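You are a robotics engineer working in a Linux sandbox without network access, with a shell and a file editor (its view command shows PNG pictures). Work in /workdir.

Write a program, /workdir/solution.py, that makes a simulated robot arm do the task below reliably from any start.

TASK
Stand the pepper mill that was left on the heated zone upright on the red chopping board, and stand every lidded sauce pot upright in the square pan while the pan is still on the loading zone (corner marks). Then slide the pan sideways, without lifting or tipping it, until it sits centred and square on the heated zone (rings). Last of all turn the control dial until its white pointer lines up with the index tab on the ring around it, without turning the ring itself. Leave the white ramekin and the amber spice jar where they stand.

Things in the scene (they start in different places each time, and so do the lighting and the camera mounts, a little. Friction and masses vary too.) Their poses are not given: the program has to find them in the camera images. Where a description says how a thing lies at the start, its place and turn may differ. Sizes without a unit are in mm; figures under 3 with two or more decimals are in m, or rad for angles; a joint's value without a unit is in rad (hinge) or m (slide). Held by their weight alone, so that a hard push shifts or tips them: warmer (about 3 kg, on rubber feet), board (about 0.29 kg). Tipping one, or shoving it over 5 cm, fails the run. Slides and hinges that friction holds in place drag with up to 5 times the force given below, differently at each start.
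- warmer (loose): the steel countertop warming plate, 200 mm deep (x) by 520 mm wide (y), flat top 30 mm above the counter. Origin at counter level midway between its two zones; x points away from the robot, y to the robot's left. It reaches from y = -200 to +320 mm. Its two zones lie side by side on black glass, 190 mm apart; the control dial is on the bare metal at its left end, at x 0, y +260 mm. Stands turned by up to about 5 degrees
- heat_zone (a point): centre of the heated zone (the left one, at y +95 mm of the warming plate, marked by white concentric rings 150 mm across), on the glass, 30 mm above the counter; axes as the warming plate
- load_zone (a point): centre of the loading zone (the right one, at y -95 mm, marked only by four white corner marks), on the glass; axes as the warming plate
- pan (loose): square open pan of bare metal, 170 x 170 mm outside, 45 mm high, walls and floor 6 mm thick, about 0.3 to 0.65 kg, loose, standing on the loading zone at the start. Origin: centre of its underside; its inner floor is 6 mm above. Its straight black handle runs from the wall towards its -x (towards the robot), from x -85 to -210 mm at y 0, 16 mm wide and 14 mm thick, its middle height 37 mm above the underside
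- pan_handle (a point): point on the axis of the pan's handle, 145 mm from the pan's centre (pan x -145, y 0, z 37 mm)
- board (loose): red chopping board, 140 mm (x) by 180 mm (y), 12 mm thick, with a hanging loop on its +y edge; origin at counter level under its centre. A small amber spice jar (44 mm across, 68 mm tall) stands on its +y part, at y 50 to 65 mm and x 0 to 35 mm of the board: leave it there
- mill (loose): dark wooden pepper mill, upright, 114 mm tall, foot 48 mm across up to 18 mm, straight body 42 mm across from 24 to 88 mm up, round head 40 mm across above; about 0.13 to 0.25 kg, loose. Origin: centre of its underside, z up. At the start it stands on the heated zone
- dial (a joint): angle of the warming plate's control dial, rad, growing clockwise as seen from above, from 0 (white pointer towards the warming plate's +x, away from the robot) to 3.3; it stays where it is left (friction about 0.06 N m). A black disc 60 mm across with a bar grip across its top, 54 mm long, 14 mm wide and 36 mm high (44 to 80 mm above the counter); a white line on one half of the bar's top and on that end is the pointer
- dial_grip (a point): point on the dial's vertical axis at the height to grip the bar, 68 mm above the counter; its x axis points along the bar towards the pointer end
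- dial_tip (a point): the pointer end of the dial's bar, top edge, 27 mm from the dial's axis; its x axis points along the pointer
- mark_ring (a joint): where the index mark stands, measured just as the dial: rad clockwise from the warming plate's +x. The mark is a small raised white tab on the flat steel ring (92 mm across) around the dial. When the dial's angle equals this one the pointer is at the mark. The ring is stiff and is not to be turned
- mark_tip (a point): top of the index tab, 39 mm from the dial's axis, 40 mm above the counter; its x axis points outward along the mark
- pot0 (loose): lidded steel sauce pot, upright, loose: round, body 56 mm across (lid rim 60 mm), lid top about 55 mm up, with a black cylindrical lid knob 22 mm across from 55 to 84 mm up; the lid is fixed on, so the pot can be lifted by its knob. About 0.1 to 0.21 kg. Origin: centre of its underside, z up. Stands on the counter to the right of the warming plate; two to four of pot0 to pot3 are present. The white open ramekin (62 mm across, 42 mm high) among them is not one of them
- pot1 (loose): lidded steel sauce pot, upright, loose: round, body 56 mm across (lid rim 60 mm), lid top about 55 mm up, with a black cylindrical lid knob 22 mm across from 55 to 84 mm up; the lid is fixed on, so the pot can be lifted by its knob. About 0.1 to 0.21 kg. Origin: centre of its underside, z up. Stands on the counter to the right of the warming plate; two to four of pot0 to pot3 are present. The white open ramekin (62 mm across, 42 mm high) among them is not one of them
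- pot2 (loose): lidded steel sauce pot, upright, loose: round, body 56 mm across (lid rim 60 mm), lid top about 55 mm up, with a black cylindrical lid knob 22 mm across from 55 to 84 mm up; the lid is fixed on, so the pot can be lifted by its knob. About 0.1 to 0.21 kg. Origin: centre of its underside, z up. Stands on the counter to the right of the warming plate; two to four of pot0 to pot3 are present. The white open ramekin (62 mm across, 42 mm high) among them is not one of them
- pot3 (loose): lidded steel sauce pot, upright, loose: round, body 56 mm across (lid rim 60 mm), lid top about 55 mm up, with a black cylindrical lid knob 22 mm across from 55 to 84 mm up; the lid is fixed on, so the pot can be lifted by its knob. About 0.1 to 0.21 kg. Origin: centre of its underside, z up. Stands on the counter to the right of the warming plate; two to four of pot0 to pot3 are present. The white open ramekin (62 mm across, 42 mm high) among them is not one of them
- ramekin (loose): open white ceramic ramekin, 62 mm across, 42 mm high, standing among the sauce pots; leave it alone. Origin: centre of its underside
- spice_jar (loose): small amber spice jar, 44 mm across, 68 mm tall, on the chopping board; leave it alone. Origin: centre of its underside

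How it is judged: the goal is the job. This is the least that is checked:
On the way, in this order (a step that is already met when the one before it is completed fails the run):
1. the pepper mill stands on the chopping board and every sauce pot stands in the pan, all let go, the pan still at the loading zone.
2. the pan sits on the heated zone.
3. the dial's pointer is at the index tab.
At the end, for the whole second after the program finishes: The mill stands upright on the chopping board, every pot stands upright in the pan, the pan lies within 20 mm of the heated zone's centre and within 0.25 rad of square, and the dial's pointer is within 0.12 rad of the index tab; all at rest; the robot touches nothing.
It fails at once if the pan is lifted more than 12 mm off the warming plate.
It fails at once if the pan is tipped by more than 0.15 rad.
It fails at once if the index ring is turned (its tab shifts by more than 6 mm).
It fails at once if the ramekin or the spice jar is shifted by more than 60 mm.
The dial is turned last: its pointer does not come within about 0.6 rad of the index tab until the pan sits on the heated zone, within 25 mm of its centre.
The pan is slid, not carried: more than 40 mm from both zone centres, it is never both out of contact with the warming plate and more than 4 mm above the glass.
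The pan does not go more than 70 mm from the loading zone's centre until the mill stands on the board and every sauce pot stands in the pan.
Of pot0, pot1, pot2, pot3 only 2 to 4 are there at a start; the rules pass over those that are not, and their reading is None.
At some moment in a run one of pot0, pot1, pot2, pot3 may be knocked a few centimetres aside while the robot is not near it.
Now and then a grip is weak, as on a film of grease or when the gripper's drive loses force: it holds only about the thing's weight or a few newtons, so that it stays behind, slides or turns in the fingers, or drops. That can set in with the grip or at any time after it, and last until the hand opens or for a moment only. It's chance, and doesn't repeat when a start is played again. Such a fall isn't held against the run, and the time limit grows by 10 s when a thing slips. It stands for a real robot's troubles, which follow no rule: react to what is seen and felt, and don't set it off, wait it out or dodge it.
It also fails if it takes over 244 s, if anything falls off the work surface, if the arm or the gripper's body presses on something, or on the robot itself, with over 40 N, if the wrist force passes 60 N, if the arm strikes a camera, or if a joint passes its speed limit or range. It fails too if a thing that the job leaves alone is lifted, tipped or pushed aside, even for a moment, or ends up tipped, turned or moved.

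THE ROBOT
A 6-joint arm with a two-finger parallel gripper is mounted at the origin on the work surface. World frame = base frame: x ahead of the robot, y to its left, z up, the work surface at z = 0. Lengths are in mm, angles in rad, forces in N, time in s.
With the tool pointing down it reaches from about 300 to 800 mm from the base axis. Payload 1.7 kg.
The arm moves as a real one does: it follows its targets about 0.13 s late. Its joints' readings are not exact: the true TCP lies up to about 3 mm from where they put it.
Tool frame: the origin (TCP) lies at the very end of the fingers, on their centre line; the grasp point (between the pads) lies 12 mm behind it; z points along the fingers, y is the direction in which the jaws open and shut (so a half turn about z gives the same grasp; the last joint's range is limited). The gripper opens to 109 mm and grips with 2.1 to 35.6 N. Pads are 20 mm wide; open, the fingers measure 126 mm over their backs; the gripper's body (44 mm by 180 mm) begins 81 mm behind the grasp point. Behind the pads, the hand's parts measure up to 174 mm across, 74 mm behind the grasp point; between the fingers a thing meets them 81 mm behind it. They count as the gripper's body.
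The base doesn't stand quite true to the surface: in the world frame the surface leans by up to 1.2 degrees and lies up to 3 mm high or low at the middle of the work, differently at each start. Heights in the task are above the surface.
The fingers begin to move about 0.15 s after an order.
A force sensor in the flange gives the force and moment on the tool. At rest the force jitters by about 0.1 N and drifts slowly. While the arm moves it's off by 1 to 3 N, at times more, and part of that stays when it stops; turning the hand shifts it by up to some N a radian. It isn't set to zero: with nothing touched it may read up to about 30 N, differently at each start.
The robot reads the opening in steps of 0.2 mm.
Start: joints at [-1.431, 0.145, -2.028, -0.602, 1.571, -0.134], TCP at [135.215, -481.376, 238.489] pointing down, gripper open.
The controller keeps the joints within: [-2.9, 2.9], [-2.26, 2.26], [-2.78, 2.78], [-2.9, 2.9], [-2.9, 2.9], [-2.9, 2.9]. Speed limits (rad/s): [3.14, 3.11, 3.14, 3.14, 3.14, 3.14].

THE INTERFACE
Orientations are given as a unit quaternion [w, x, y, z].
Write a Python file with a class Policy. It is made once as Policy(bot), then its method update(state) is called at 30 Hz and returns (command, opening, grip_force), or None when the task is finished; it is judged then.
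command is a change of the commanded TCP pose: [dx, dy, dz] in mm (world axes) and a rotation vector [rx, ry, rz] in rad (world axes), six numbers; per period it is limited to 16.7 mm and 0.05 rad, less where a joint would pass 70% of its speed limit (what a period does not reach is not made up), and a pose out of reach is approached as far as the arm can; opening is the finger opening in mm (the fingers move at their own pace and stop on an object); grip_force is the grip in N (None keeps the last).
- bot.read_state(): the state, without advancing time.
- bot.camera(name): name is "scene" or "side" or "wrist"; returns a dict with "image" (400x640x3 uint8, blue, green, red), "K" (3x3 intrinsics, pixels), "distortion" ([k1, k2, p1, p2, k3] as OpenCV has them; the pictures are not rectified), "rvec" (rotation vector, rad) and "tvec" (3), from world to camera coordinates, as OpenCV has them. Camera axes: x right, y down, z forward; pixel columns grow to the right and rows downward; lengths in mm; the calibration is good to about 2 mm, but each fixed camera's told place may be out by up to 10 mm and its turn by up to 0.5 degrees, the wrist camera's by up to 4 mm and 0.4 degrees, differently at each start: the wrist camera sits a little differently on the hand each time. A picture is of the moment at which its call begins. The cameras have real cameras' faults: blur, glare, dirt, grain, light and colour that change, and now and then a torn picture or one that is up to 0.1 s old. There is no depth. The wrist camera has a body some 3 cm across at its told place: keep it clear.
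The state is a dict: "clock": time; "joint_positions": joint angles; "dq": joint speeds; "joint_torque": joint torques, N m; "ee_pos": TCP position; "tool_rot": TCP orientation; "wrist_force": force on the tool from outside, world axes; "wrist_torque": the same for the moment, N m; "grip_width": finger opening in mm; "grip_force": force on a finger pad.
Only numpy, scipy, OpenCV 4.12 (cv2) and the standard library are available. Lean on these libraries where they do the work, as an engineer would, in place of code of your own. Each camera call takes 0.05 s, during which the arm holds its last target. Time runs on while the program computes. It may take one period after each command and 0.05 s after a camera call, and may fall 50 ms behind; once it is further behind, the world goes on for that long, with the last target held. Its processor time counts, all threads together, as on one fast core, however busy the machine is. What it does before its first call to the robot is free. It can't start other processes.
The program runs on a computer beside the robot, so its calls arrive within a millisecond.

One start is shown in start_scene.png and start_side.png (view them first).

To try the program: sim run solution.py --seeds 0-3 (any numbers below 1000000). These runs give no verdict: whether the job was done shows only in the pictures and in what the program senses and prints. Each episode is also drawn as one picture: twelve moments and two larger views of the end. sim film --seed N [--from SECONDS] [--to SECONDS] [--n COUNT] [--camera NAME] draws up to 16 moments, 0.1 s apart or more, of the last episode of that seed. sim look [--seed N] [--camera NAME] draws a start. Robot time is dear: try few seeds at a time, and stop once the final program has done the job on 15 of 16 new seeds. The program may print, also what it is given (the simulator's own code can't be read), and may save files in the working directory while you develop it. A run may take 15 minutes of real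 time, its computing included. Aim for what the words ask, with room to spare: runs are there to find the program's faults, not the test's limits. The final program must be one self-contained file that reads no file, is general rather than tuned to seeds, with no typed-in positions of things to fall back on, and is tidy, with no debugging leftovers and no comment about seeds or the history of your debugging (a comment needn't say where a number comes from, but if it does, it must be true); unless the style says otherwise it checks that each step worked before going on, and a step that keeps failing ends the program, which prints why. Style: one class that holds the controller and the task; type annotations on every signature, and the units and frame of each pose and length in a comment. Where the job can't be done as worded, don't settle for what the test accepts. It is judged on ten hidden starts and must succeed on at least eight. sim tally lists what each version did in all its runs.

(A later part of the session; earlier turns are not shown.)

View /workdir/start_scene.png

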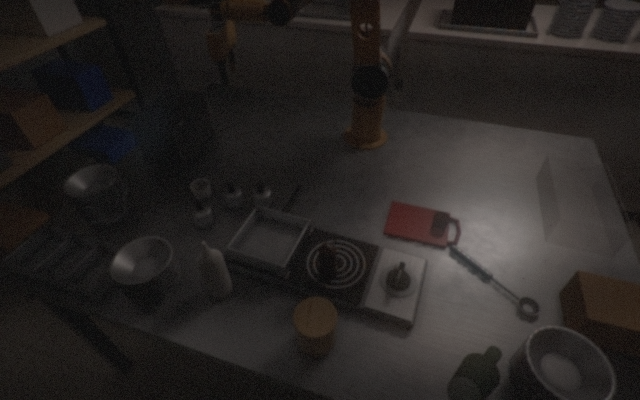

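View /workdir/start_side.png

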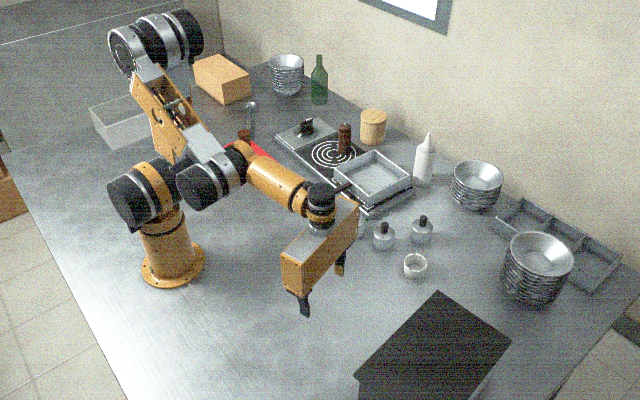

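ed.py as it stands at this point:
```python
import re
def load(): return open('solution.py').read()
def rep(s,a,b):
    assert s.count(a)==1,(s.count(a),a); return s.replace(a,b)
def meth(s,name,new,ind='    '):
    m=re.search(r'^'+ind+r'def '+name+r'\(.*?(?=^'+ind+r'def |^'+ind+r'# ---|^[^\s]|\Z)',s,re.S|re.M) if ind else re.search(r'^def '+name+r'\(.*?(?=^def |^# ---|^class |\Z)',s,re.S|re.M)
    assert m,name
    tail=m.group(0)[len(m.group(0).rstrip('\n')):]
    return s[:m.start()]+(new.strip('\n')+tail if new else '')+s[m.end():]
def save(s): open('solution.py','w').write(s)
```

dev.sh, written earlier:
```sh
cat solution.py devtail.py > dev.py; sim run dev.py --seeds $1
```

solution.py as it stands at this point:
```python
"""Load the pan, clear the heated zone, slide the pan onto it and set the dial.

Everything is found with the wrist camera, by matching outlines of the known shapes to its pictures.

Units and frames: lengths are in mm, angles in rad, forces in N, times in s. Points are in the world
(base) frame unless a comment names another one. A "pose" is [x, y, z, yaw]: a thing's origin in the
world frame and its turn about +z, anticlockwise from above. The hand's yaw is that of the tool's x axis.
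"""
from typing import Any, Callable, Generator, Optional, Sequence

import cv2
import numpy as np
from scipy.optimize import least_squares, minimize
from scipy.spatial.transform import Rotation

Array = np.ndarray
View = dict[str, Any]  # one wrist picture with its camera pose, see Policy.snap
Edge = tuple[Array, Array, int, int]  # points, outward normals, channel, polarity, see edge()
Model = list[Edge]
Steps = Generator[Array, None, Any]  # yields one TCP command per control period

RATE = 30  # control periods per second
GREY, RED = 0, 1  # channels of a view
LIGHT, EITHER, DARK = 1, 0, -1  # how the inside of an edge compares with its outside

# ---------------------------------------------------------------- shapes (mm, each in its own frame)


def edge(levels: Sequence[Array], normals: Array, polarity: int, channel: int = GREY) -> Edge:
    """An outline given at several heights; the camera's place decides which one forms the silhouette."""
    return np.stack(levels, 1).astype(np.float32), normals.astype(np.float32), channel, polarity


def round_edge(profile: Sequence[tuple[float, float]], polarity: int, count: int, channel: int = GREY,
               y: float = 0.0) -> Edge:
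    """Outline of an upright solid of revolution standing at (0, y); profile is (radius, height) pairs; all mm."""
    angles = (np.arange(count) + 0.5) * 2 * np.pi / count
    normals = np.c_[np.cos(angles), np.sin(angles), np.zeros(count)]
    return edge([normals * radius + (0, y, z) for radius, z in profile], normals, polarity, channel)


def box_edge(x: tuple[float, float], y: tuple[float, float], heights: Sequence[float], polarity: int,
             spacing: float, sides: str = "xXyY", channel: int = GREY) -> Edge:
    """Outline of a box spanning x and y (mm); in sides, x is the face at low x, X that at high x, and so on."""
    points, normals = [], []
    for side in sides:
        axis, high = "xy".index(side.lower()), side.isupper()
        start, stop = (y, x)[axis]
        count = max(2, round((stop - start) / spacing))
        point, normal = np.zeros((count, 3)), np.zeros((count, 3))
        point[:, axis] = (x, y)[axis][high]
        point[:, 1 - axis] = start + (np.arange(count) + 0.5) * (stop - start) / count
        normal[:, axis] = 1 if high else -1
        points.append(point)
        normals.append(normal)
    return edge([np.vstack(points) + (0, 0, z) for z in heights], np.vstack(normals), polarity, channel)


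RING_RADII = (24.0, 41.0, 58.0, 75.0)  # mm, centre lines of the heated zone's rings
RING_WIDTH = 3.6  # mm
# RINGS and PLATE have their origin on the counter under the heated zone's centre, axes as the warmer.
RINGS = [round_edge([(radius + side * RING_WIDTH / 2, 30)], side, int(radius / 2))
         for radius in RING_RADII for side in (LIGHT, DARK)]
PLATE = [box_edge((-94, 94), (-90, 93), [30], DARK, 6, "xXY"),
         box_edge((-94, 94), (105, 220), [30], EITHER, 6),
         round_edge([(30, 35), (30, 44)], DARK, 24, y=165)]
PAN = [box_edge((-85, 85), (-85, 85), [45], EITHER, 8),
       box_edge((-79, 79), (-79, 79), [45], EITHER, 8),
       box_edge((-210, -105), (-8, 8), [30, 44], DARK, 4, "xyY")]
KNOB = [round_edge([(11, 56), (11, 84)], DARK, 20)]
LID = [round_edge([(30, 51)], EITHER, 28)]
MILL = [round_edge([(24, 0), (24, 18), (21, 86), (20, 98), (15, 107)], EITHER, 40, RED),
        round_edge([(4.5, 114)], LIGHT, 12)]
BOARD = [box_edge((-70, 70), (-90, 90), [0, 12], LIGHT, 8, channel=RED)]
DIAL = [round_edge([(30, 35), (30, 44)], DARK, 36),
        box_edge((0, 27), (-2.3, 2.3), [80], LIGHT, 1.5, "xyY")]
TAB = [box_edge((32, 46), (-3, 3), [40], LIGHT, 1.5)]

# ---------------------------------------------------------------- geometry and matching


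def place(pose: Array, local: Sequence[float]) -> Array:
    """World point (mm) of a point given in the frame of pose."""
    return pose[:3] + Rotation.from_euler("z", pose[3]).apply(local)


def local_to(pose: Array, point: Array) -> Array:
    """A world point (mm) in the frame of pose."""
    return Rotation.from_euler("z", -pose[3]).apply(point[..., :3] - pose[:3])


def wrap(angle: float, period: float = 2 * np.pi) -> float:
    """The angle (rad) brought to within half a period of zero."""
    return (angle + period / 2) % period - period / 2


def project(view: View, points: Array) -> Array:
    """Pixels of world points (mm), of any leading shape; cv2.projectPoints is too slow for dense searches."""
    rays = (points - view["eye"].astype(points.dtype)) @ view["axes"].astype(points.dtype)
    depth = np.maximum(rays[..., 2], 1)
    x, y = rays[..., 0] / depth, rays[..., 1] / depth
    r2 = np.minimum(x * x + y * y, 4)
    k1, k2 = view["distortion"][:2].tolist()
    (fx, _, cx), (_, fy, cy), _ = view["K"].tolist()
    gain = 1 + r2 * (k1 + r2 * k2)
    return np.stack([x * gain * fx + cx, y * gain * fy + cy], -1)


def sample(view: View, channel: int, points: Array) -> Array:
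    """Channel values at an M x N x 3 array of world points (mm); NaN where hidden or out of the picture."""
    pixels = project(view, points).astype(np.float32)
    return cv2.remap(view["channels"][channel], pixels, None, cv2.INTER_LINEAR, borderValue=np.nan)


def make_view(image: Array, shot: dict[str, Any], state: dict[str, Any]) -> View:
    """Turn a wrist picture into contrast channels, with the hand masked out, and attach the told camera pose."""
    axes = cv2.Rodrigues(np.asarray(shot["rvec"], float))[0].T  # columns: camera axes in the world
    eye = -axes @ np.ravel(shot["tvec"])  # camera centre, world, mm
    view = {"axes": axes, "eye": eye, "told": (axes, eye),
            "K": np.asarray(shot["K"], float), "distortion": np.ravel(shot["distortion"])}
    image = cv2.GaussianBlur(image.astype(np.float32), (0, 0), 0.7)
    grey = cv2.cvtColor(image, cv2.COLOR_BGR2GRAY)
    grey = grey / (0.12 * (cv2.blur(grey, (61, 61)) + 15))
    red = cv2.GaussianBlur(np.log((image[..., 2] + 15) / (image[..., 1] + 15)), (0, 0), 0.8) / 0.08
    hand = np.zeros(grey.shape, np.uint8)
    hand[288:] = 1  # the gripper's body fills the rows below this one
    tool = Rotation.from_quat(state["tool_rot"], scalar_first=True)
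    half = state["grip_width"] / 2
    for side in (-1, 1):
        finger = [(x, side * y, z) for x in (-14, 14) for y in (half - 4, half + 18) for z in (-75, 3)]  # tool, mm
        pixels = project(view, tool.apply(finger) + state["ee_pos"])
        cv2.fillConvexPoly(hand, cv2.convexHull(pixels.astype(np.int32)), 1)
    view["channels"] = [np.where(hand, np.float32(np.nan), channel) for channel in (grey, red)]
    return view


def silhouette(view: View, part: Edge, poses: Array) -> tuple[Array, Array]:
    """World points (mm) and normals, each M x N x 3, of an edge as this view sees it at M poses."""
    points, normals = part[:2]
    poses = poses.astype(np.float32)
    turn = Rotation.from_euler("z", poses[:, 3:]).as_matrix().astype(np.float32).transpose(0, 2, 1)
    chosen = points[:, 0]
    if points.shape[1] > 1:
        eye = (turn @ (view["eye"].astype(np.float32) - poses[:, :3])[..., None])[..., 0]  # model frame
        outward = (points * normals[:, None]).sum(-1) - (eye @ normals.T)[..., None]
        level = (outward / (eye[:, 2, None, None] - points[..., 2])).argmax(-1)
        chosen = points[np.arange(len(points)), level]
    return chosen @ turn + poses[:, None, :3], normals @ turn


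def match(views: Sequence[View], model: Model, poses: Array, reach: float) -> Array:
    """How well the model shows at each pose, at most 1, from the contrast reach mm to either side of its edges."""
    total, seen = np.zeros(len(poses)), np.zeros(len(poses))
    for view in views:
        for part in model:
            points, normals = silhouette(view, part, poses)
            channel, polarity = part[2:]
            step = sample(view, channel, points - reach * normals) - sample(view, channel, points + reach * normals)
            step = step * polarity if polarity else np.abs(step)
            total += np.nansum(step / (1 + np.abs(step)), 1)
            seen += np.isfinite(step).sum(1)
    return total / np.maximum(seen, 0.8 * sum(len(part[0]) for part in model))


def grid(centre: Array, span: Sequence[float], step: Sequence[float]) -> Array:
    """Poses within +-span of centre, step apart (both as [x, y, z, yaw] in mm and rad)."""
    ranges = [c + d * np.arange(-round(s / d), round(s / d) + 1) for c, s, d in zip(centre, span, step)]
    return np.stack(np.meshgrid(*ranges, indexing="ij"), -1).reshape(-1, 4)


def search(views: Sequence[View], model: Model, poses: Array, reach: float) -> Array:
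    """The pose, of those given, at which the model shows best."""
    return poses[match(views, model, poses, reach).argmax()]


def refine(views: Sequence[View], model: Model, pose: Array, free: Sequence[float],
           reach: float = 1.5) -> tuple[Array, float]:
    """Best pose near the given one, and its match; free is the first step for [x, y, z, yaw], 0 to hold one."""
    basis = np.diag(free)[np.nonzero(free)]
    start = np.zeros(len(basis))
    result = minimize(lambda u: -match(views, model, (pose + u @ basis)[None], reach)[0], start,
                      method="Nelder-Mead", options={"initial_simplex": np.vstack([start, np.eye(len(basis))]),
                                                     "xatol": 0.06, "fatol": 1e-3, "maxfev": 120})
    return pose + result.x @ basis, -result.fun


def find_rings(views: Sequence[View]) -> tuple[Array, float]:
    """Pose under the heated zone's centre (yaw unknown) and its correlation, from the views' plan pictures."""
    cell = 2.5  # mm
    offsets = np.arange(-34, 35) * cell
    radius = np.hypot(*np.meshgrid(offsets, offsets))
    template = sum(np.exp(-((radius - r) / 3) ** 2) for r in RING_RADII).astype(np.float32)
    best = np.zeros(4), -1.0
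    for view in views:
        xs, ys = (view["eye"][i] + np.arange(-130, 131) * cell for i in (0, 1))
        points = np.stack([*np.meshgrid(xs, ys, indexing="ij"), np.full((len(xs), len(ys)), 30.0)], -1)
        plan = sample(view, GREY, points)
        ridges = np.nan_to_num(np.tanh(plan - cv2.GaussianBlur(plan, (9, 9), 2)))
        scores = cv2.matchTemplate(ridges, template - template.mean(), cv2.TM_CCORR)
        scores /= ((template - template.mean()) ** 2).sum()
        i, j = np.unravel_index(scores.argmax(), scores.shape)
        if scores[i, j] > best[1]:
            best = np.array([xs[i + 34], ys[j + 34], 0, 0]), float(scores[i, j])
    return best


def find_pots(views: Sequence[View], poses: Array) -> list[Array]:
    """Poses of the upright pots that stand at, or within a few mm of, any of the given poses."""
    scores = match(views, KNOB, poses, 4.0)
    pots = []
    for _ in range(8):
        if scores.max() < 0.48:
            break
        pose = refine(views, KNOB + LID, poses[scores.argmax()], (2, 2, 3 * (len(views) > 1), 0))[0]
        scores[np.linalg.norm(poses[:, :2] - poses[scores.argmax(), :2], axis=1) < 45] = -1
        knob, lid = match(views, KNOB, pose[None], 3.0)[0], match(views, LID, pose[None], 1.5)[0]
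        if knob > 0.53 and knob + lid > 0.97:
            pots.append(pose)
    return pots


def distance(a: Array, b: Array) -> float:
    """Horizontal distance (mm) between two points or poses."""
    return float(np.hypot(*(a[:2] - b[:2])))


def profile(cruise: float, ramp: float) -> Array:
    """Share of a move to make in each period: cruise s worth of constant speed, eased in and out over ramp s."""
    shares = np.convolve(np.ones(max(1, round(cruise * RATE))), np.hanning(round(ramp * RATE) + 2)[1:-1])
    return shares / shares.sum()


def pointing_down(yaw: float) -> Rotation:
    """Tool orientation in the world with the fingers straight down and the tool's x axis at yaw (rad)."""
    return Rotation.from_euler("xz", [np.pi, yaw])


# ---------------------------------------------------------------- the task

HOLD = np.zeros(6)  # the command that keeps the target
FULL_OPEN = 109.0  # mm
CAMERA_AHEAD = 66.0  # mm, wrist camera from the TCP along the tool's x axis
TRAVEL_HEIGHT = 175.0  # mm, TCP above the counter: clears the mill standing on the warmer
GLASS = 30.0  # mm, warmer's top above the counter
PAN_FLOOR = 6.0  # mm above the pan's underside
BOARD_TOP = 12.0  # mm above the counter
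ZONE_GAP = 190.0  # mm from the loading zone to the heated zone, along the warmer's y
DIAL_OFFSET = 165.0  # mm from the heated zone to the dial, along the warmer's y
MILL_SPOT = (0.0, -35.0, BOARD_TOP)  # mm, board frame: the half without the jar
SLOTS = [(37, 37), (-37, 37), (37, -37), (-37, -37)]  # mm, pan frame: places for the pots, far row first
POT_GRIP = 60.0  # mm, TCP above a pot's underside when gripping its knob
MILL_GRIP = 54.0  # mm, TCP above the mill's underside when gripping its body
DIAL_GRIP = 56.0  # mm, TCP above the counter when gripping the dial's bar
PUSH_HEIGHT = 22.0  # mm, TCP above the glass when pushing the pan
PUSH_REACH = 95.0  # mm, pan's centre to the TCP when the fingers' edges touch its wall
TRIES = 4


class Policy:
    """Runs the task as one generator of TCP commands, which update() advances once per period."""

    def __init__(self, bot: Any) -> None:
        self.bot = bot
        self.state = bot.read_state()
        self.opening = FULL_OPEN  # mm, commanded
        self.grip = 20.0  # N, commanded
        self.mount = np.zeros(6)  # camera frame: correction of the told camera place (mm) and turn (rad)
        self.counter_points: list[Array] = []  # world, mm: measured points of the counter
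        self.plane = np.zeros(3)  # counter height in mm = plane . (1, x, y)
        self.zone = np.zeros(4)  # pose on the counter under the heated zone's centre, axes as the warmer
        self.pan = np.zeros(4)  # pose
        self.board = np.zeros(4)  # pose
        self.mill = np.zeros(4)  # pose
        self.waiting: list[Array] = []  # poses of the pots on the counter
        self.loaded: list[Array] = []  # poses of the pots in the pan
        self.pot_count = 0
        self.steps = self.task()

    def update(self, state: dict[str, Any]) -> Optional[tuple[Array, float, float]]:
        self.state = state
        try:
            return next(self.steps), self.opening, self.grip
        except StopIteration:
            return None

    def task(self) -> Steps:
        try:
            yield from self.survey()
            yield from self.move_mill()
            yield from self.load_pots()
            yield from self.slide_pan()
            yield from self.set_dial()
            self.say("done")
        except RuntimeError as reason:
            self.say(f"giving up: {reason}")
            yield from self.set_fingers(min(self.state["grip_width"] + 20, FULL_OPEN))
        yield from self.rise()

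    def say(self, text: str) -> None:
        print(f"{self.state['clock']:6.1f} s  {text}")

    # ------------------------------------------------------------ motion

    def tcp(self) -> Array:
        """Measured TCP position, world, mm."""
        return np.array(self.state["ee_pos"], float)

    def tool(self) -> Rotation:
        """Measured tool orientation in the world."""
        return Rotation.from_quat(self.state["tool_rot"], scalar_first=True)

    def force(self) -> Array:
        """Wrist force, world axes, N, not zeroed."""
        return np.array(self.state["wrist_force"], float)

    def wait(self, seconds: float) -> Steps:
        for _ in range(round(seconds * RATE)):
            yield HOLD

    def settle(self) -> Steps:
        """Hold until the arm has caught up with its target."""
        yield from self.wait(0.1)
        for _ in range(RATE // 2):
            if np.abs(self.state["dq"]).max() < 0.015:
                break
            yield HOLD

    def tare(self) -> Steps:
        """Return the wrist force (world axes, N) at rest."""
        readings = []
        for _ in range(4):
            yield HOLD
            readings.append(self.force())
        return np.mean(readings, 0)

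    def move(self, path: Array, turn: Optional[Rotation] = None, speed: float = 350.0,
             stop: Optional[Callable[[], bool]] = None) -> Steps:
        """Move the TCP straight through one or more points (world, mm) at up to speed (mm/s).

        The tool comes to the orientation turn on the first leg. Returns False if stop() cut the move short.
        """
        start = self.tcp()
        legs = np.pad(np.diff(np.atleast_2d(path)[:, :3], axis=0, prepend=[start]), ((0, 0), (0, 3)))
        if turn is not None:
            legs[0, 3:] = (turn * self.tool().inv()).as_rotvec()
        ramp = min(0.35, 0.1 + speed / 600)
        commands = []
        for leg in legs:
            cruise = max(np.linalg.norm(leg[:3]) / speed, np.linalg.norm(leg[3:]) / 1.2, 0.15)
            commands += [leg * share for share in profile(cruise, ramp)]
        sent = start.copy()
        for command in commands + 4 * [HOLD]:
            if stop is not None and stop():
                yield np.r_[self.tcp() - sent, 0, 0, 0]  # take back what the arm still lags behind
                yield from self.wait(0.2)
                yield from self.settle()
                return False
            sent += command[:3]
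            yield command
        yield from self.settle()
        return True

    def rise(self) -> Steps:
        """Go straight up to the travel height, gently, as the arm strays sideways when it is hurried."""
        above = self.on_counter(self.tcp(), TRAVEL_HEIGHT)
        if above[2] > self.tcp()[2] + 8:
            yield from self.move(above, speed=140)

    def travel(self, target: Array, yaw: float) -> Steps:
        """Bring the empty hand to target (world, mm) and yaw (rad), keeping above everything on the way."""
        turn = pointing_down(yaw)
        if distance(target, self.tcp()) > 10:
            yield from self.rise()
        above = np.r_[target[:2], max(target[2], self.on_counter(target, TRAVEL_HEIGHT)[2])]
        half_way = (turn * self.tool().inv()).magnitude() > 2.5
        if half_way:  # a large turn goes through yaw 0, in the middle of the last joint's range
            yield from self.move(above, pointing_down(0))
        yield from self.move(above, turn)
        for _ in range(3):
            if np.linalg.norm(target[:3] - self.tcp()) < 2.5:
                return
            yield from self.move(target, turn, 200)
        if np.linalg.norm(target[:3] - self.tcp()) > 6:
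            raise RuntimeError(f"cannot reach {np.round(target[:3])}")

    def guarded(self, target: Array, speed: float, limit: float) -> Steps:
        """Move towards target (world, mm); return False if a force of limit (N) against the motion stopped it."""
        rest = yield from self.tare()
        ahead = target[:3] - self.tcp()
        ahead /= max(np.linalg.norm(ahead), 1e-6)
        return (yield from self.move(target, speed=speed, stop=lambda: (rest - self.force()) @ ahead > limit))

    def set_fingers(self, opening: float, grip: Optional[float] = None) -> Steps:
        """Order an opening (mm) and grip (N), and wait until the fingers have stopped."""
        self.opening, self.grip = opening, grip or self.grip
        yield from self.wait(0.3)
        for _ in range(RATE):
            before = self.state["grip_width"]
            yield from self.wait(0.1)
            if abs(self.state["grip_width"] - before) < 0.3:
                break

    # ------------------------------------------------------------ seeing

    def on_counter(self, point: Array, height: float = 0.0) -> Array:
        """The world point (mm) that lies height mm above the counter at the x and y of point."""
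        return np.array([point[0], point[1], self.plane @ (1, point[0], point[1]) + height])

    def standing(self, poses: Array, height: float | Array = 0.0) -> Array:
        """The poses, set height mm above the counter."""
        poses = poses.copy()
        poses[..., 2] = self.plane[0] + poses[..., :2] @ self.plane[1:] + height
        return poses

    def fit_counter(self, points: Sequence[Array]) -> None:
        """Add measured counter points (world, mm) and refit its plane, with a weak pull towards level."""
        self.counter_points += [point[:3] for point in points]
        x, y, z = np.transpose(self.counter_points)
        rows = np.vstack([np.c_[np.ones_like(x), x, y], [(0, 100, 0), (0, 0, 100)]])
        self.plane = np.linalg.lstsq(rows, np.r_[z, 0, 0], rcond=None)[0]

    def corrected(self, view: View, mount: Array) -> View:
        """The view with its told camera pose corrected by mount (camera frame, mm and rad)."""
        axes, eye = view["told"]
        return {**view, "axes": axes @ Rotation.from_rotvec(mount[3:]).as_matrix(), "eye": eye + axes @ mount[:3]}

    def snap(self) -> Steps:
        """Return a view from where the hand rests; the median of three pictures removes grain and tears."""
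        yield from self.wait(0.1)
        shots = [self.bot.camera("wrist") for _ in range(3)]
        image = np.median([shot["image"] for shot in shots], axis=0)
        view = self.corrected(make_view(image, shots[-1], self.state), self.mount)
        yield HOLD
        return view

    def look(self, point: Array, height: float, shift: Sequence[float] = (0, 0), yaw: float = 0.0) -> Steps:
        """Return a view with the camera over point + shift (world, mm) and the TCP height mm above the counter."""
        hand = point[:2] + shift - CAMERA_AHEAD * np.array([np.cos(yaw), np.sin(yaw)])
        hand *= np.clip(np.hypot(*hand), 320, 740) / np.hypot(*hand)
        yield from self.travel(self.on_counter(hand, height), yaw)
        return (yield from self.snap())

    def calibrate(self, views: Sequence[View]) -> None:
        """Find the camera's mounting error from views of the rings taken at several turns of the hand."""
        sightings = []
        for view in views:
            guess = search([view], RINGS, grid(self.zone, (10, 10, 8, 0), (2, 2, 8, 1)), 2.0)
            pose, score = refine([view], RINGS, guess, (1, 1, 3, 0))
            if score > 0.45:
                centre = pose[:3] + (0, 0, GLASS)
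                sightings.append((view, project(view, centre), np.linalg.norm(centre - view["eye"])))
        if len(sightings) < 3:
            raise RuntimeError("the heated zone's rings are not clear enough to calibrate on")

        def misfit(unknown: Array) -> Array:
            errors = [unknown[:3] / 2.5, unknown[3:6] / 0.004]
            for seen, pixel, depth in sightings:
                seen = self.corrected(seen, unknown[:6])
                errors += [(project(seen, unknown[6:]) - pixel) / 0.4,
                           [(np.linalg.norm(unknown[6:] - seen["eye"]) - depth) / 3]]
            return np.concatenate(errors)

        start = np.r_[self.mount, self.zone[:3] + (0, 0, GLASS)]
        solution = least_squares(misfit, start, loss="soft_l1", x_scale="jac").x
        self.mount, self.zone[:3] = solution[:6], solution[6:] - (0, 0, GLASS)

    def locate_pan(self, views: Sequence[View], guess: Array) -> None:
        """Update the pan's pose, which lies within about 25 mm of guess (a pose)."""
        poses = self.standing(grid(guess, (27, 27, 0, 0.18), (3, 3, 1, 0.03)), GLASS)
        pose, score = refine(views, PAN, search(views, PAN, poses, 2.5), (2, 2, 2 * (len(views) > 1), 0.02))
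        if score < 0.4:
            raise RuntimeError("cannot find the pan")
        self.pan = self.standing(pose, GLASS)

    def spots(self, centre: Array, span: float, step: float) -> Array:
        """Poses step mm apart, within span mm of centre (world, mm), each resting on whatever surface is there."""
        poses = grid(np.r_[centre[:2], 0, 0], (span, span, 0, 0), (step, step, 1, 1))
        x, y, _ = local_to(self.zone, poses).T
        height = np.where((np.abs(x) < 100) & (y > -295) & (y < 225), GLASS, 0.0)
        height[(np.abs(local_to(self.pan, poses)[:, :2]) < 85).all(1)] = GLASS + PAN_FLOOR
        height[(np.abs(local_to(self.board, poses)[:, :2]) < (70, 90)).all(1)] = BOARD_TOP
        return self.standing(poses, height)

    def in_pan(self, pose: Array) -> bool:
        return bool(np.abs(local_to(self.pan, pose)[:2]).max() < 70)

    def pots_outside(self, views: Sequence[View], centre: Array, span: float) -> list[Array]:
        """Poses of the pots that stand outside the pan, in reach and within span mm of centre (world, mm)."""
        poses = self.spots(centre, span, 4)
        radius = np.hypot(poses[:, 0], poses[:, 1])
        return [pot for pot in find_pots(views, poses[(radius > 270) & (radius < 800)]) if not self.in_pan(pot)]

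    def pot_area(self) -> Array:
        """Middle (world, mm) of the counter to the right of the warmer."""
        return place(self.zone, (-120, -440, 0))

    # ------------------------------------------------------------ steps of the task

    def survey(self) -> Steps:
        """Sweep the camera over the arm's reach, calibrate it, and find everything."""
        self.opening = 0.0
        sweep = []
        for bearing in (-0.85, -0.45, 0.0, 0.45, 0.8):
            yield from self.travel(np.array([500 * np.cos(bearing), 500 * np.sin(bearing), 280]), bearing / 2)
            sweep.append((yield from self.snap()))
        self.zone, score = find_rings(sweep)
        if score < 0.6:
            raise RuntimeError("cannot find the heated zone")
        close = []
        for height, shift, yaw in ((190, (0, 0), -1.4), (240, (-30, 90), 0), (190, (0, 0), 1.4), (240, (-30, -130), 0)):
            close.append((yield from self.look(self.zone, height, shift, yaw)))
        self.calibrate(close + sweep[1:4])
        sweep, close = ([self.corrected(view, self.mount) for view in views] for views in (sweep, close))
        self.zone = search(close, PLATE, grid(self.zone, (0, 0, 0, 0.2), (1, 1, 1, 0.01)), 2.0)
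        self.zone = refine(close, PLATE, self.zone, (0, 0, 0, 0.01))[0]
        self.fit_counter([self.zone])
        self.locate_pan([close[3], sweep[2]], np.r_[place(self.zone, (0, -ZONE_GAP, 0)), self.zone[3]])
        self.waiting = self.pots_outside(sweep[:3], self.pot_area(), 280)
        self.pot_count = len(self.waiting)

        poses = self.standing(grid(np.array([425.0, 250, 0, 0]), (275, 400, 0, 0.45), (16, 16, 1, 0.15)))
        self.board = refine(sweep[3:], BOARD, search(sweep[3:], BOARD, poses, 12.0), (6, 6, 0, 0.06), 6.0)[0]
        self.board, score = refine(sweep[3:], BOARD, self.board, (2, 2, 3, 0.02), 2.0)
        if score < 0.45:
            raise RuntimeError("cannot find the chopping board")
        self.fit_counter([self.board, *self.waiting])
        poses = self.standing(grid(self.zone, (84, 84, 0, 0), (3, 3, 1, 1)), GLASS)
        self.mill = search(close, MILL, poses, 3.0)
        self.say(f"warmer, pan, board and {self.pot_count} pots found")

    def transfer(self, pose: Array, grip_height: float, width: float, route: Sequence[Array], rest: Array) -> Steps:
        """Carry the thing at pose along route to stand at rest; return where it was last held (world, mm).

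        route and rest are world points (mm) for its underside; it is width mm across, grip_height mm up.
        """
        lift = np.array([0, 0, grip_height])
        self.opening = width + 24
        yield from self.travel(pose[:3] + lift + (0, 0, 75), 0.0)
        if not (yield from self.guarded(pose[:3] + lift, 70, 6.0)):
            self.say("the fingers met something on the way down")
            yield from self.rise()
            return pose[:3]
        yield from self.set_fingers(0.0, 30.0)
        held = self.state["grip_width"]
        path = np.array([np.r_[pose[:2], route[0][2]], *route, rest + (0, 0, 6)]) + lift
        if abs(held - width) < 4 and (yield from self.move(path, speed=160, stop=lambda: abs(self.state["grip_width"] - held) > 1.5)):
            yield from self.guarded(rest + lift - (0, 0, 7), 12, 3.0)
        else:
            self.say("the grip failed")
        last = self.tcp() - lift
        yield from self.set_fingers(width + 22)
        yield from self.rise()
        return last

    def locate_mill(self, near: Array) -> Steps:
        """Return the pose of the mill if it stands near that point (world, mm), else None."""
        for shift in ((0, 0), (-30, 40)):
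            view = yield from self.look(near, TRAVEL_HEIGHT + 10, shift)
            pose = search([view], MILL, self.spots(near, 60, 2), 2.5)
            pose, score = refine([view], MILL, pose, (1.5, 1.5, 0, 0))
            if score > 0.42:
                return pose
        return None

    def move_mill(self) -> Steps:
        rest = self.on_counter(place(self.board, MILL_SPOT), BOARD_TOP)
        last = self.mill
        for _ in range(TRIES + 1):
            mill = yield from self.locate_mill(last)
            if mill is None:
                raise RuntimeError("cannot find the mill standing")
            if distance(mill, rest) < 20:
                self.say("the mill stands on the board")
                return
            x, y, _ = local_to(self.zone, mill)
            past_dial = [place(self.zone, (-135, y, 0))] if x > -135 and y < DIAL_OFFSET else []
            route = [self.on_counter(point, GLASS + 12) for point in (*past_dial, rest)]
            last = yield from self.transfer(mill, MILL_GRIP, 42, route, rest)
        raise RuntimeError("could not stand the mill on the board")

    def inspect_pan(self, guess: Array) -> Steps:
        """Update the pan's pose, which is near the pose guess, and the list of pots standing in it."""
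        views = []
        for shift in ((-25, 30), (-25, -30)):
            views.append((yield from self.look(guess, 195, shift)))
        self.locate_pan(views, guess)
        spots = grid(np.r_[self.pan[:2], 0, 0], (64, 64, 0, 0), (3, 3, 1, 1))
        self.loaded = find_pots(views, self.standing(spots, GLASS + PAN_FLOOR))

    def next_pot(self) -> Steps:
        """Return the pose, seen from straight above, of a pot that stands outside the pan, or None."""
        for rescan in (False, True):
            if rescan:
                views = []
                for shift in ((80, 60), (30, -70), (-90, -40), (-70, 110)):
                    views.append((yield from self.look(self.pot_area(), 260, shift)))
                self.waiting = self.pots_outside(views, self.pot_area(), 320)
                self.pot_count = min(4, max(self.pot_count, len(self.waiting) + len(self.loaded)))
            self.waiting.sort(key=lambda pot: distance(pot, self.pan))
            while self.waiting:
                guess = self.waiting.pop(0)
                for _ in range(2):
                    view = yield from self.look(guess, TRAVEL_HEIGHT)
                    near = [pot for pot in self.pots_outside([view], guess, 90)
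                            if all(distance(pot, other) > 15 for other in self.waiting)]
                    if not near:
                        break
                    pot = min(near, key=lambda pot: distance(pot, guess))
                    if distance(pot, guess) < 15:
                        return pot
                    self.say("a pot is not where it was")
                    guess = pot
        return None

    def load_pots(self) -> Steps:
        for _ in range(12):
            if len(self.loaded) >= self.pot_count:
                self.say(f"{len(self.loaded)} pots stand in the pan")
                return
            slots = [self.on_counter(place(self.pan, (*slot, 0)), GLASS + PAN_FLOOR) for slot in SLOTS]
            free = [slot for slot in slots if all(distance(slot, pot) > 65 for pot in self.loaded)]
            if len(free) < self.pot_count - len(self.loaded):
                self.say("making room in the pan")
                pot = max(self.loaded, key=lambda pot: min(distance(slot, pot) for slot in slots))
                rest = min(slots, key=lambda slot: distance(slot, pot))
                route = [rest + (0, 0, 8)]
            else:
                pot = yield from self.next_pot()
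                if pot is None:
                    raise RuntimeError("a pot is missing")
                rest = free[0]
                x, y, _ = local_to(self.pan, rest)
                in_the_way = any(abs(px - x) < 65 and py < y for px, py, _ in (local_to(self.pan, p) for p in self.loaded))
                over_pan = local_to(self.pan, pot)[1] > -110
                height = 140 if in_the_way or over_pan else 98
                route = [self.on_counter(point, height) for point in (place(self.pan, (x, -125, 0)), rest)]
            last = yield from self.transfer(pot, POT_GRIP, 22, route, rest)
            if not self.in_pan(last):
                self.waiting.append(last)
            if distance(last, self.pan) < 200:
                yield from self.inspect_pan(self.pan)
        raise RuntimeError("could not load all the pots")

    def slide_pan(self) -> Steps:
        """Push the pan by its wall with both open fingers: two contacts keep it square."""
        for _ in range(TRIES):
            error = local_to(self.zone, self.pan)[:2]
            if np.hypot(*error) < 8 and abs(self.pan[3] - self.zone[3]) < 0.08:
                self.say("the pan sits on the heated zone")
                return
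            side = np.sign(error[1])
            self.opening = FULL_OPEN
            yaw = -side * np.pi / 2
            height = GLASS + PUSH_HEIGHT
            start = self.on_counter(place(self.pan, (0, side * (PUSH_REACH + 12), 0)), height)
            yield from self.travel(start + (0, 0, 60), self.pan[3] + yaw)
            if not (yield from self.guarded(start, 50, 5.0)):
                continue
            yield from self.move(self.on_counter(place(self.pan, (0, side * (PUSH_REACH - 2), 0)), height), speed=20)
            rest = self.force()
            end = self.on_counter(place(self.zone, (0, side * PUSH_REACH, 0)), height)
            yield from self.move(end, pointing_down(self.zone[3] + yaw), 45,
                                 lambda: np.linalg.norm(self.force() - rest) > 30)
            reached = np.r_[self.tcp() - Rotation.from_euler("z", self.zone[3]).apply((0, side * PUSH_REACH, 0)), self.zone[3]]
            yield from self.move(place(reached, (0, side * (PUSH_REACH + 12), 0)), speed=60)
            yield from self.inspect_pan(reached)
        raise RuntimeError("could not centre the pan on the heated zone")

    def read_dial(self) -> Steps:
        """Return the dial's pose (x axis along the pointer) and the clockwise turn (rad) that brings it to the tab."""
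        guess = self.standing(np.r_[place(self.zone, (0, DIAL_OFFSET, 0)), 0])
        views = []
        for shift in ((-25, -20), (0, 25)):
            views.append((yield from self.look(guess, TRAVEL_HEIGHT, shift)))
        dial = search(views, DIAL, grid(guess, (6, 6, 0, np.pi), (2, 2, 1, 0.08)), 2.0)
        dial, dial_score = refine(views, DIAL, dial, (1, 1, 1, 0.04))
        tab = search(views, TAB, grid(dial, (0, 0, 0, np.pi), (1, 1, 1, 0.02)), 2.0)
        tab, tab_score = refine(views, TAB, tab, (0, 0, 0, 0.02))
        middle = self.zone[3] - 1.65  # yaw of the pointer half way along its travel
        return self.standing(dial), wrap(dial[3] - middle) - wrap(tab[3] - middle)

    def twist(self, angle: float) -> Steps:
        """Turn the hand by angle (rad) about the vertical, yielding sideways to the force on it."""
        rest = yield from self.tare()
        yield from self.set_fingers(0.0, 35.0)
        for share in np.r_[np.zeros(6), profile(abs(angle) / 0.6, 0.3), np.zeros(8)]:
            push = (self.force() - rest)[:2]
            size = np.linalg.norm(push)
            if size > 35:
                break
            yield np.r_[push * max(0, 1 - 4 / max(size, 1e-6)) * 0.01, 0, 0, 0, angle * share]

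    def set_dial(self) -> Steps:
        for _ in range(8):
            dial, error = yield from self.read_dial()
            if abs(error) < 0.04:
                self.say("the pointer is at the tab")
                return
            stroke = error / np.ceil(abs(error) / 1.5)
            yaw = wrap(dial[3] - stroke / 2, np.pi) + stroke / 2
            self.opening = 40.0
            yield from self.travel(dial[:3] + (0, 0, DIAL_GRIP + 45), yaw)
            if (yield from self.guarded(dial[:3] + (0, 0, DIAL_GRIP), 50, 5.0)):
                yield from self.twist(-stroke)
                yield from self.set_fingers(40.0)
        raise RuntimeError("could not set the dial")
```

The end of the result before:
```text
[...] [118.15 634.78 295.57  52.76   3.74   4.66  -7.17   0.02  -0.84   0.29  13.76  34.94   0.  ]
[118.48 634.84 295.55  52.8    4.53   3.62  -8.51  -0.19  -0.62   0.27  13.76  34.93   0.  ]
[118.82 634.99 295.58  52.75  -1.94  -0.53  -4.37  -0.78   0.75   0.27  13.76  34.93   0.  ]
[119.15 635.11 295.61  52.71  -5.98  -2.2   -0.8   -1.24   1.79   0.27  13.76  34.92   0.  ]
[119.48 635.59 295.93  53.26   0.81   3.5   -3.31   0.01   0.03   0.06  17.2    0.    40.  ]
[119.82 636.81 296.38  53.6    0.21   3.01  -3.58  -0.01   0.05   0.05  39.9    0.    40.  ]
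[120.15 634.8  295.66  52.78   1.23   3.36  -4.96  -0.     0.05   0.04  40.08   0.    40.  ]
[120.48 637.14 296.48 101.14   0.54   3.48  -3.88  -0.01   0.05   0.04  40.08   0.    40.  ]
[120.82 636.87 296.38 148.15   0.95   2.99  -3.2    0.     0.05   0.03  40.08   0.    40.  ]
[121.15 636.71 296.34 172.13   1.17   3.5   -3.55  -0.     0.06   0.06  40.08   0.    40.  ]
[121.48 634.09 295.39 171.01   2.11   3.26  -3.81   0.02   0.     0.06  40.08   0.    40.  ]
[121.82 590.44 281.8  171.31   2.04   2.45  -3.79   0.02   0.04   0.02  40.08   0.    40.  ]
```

```bash
cd /workdir; python3 - <<'E'
from ed import *
s=load()
s=meth(s,'twist','''
    def twist(self, angle: float) -> Steps:
        """Grip, and turn the hand by angle (rad) about the vertical, yielding sideways to the load on the fingers.

        That load is taken from the wrist's moment, since the force reading shifts as the hand turns.
        """
        rest = np.array(self.state["wrist_torque"])
        yield from self.set_fingers(0.0, 35.0)
        for share in np.r_[np.zeros(6), profile(abs(angle) / 0.6, 0.3), np.zeros(8)]:
            moment = self.state["wrist_torque"] - rest
            push = np.array([-moment[1], moment[0]]) / SENSOR_LEVER  # world x and y, N
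            size = np.linalg.norm(push)
            if size > 30:
                break
            yield np.r_[0.012 * push * max(0, 1 - 2 / max(size, 1e-6)), 0, 0, 0, angle * share]
''')
s=rep(s,"TRAVEL_HEIGHT = ","SENSOR_LEVER = 0.16  # m, roughly, from the force sensor to the pads\nTRAVEL_HEIGHT = ")
s=meth(s,'slide_pan','''
    def push_pan(self, heading: float) -> Steps:
        """Push the pan to the heated zone by one wall, with both open fingers: two contacts keep it square.

        heading (rad, a multiple of pi/2) is the direction of the push in the pan's frame.
        """
        def behind(pose: Array, gap: float) -> Array:
            offset = -(PUSH_REACH + gap) * np.array([np.cos(heading), np.sin(heading), 0])
            return self.on_counter(place(pose, offset), GLASS + PUSH_HEIGHT)

        yaw = wrap(heading + 0.1, np.pi) - 0.1
        self.opening = FULL_OPEN
        yield from self.travel(behind(self.pan, 12) + (0, 0, 85), self.pan[3] + yaw)
        if (yield from self.guarded(behind(self.pan, 12), 60, 5.0)):
            yield from self.move(behind(self.pan, -2), speed=20)
            rest = yield from self.tare()
            yield from self.move(behind(self.zone, 0), pointing_down(self.zone[3] + yaw), 45,
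                                 lambda: np.linalg.norm(self.force() - rest) > 25)
            self.pan = self.standing(self.zone + np.r_[self.tcp() - behind(self.zone, 0), 0], GLASS)
            yield from self.move(behind(self.pan, 12), speed=60)
        yield from self.rise()

    def slide_pan(self) -> Steps:
        for _ in range(TRIES):
            x, y, _ = local_to(self.pan, self.zone)
            yield from self.push_pan(np.round(np.arctan2(y, x) / (np.pi / 2)) * np.pi / 2)
            yield from self.inspect_pan(self.pot_count)
            if len(self.loaded) < self.pot_count:
                raise RuntimeError("a pot no longer stands in the pan")
            if distance(self.pan, self.zone) < 8 and abs(self.pan[3] - self.zone[3]) < 0.08:
                self.say("the pan sits on the heated zone")
                return
        raise RuntimeError("could not centre the pan on the heated zone")
''')
s=meth(s,'inspect_pan','''
    def inspect_pan(self, expected: int) -> Steps:
        """Update the pan's pose and the pots standing in it; look again if there are fewer than expected."""
        self.loaded = []
        for shifts in (((-25, 30), (-25, -30)), ((-70, 70), (10, -80))):
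            views = []
            for shift in shifts:
                views.append((yield from self.look(self.pan, 195, shift)))
            self.locate_pan(views, self.pan)
            spots = grid(np.r_[self.pan[:2], 0, 0], (60, 60, 0, 0), (3, 3, 1, 1))
            for pot in find_pots(views, self.standing(spots, GLASS + PAN_FLOOR)):
                if all(distance(pot, other) > 45 for other in self.loaded):
                    self.loaded.append(self.standing(pot, GLASS + PAN_FLOOR))
            if len(self.loaded) >= expected:
                return
''')
s=meth(s,'next_pot','''
    def next_pot(self) -> Steps:
        """Return the pose, seen from straight above, of a pot that stands outside the pan; None if there is none."""
        for rescan in (False, True):
            if rescan:
                views = []
                for shift in ((70, 40), (0, -70), (-100, 40)):
                    views.append((yield from self.look(self.pot_area(), 270, shift)))
                self.waiting = self.pots_outside(views, self.pot_area(), 300)
            self.waiting.sort(key=lambda pot: distance(pot, self.pan))
            while self.waiting:
                guess = self.waiting.pop(0)
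                for _ in range(2):
                    view = yield from self.look(guess, TRAVEL_HEIGHT)
                    near = [pot for pot in self.pots_outside([view], guess, 90)
                            if all(distance(pot, other) > 15 for other in self.waiting)]
                    if not near:
                        break
                    pot = min(near, key=lambda pot: distance(pot, guess))
                    if distance(pot, guess) > 15:
                        self.say("a pot is not where it was")
                        guess = pot
                    elif match([view], KNOB, pot[None], 3.0)[0] > 0.58:
                        return pot
        return None
''')
s=meth(s,'load_pots','''
    def route_to_slot(self, pot: Array, slot: Array) -> list[Array]:
        """Way points (world, mm) for a pot's underside: in from the pan's right, over whatever stands in the way."""
        x, y, _ = local_to(self.pan, slot)
        others = [local_to(self.pan, other) for other in self.loaded]
        crosses_pots = local_to(self.pan, pot)[1] > -110 or any(abs(ox - x) < 65 and oy < y for ox, oy, _ in others)
        height = 140 if crosses_pots else 98
        return [self.on_counter(point, height) for point in (place(self.pan, (x, -125, 0)), slot)]

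    def load_pots(self) -> Steps:
        for _ in range(12):
            pot = (yield from self.next_pot()) if len(self.loaded) < len(SLOTS) else None
            if pot is None:
                if len(self.loaded) < max(self.pot_count, 2):
                    raise RuntimeError("a pot is missing")
                self.pot_count = len(self.loaded)
                self.say(f"{self.pot_count} pots stand in the pan")
                return
            self.pot_count = max(self.pot_count, len(self.loaded) + 1)
            slots = [self.on_counter(place(self.pan, (*slot, 0)), GLASS + PAN_FLOOR) for slot in SLOTS]
            free = [slot for slot in slots if all(distance(slot, other) > 64 for other in self.loaded)]
            if len(free) + len(self.loaded) < len(SLOTS):
                self.say("making room in the pan")
                self.waiting.append(pot)
                pot = max(self.loaded, key=lambda other: min(distance(slot, other) for slot in slots))
                rest = min(slots, key=lambda slot: distance(slot, pot))
                route = [rest + (0, 0, 8)]
            else:
                rest, route = free[0], self.route_to_slot(pot, free[0])
            last = yield from self.transfer(pot, POT_GRIP, 22, route, rest)
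            before = len(self.loaded)
            if distance(last, self.pan) < 160:
                yield from self.inspect_pan(self.pot_count)
            if len(self.loaded) == before and not self.in_pan(pot):
                self.waiting.append(last)
        raise RuntimeError("could not load all the pots")
''')
s=rep(s,"        self.pot_count = len(self.waiting)\n","")
s=rep(s,"{self.pot_count} pots found","{len(self.waiting)} pots found")
s=rep(s,"self.pot_count = 0","self.pot_count = 0  # how many pots are known for certain to exist")
save(s)
E
time bash dev.sh 3-10
```

```text
seed 3: ran (144.39 s, 1.99 s of it while the program computed)
  peaks (forces smoothed over 0.04 s; joint_speed as a share of its limit): {'wrist_N': 12.24, 'joint_speed': 0.46}
  printed:
      16.4 s  warmer, pan, board and 4 pots found
      30.7 s  the mill stands on the board
      84.4 s  a pot is not where it was
     100.8 s  4 pots stand in the pan
     117.4 s  the pan sits on the heated zone
     143.0 s  the pointer is at the tab
     143.0 s  done
    mount [-2.2  -1.99 -0.4   0.24  2.78 -3.24] plane [-13.63  23.11   8.39] pan [-0.01 -0.06 28.77] 0.006
    log 580 166
seed 4: ran (148.11 s, 1.84 s of it while the program computed)
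  peaks (forces smoothed over 0.04 s; joint_speed as a share of its limit): {'wrist_N': 9.5, 'joint_speed': 0.46}
  printed:
      16.4 s  warmer, pan, board and 4 pots found
      30.8 s  the mill stands on the board
      71.6 s  the grip failed
     105.5 s  4 pots stand in the pan
     121.0 s  the pan sits on the heated zone
     146.8 s  the pointer is at the tab
     146.8 s  done
    mount [-1.4  -1.18 -0.27 -0.14 -0.52 -0.96] plane [ 0.96 -6.54 -4.89] pan [ 6.01 -0.3  29.29] 0.004
    log 679 24
seed 5: ran (140.49 s, 1.46 s of it while the program computed)
  peaks (forces smoothed over 0.04 s; joint_speed as a share of its limit): {'wrist_N': 15.89, 'joint_speed': 0.45}
  printed:
      16.4 s  warmer, pan, board and 4 pots found
      31.8 s  the mill stands on the board
      51.7 s  a pot is not where it was
      72.5 s  the fingers met something on the way down
      94.2 s  the fingers met something on the way down
     100.0 s  the fingers met something on the way down
     105.7 s  the fingers met something on the way down
     111.6 s  the fingers met something on the way down
     118.0 s  the fingers met something on the way down
     124.4 s  the fingers met something on the way down
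     130.8 s  the fingers met something on the way down
     137.2 s  the fingers met something on the way down
     138.6 s  giving up: could not load all the pots
    mount [-2.85  0.75  0.17 -1.18 -0.26 -6.77] plane [-9.88 11.53 20.85] pan [  -1.36 -193.39   24.85] 0.04
    log 588 53
seed 6: ran (111.68 s, 1.53 s of it while the program computed)
  peaks (forces smoothed over 0.04 s; joint_speed as a share of its limit): {'wrist_N': 7.82, 'joint_speed': 0.53}
  printed:
      15.7 s  warmer, pan, board and 2 pots found
      29.8 s  the mill stands on the board
      49.0 s  a pot is not where it was
      68.6 s  2 pots stand in the pan
      84.5 s  the pan sits on the heated zone
     110.3 s  the pointer is at the tab
     110.3 s  done
    mount [-2.92 -1.73 -0.34  1.73  0.82 -2.14] plane [0.16 5.07 0.78] pan [ 6.37 -0.34 29.31] 0.003
    log 563 7
seed 7: ran (148.08 s, 2.0 s of it while the program computed)
  peaks (forces smoothed over 0.04 s; joint_speed as a share of its limit): {'wrist_N': 10.3, 'joint_speed': 0.45}
  printed:
      15.6 s  warmer, pan, board and 4 pots found
      22.7 s  the grip failed
      39.0 s  the mill stands on the board
      59.2 s  a pot is not where it was
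     105.7 s  4 pots stand in the pan
     121.3 s  the pan sits on the heated zone
     146.7 s  the pointer is at the tab
     146.7 s  done
    mount [-0.57 -2.43 -0.45  1.17 -1.78 -0.89] plane [-4.36 10.21 18.01] pan [-0.65  0.32 28.39] 0.006
    log 617 -8
seed 8: ran (138.83 s, 1.93 s of it while the program computed)
  peaks (forces smoothed over 0.04 s; joint_speed as a share of its limit): {'wrist_N': 7.07, 'joint_speed': 0.45}
  printed:
      16.3 s  warmer, pan, board and 4 pots found
      30.8 s  the mill stands on the board
      33.6 s  a pot is not where it was
      96.2 s  4 pots stand in the pan
     111.8 s  the pan sits on the heated zone
     137.5 s  the pointer is at the tab
     137.5 s  done
    mount [-0.56 -3.07 -0.53  0.07 -1.87 -8.28] plane [-1.14 -0.44 -1.89] pan [-0.53  0.07 29.09] 0.005
    log 594 66
seed 9: ran (128.02 s, 1.83 s of it while the program computed)
  peaks (forces smoothed over 0.04 s; joint_speed as a share of its limit): {'wrist_N': 10.53, 'joint_speed': 0.51}
  printed:
      16.4 s  warmer, pan, board and 2 pots found
      30.4 s  the mill stands on the board
      50.2 s  making room in the pan
      85.1 s  2 pots stand in the pan
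     100.8 s  the pan sits on the heated zone
     126.7 s  the pointer is at the tab
     126.7 s  done
    mount [-3.13 -1.12 -0.26 -1.08 -1.57 -4.63] plane [-4.51  5.94 -7.57] pan [-0.32  0.32 29.66] 0.008
    log 568 15
seed 10: ran (122.57 s, 1.71 s of it while the program computed)
  peaks (forces smoothed over 0.04 s; joint_speed as a share of its limit): {'wrist_N': 12.22, 'joint_speed': 0.53}
  printed:
      16.4 s  warmer, pan, board and 2 pots found
      30.3 s  the mill stands on the board
      34.4 s  a pot is not where it was
      40.6 s  the grip failed
      79.5 s  2 pots stand in the pan
      95.8 s  the pan sits on the heated zone
     121.2 s  the pointer is at the tab
     121.2 s  done
    mount [ 0.25 -3.68 -0.55  0.91  2.78 -2.05] plane [-3.32  0.96  8.61] pan [-0.65 -5.32 29.68] 0.006
    log 591 213
seed 3 drawn, picture: /workdir/pics/film_18_3.png
seed 4 drawn, picture: /workdir/pics/film_18_4.png
seed 5 drawn, picture: /workdir/pics/film_18_5.png
seed 6 drawn, picture: /workdir/pics/film_18_6.png
seed 7 drawn, picture: /workdir/pics/film_18_7.png
seed 8 drawn, picture: /workdir/pics/film_18_8.png
seed 9 drawn, picture: /workdir/pics/film_18_9.png
seed 10 drawn, picture: /workdir/pics/film_18_10.png
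8 run

real	3m30.848s
user	0m0.030s
sys	0m0.003s
```

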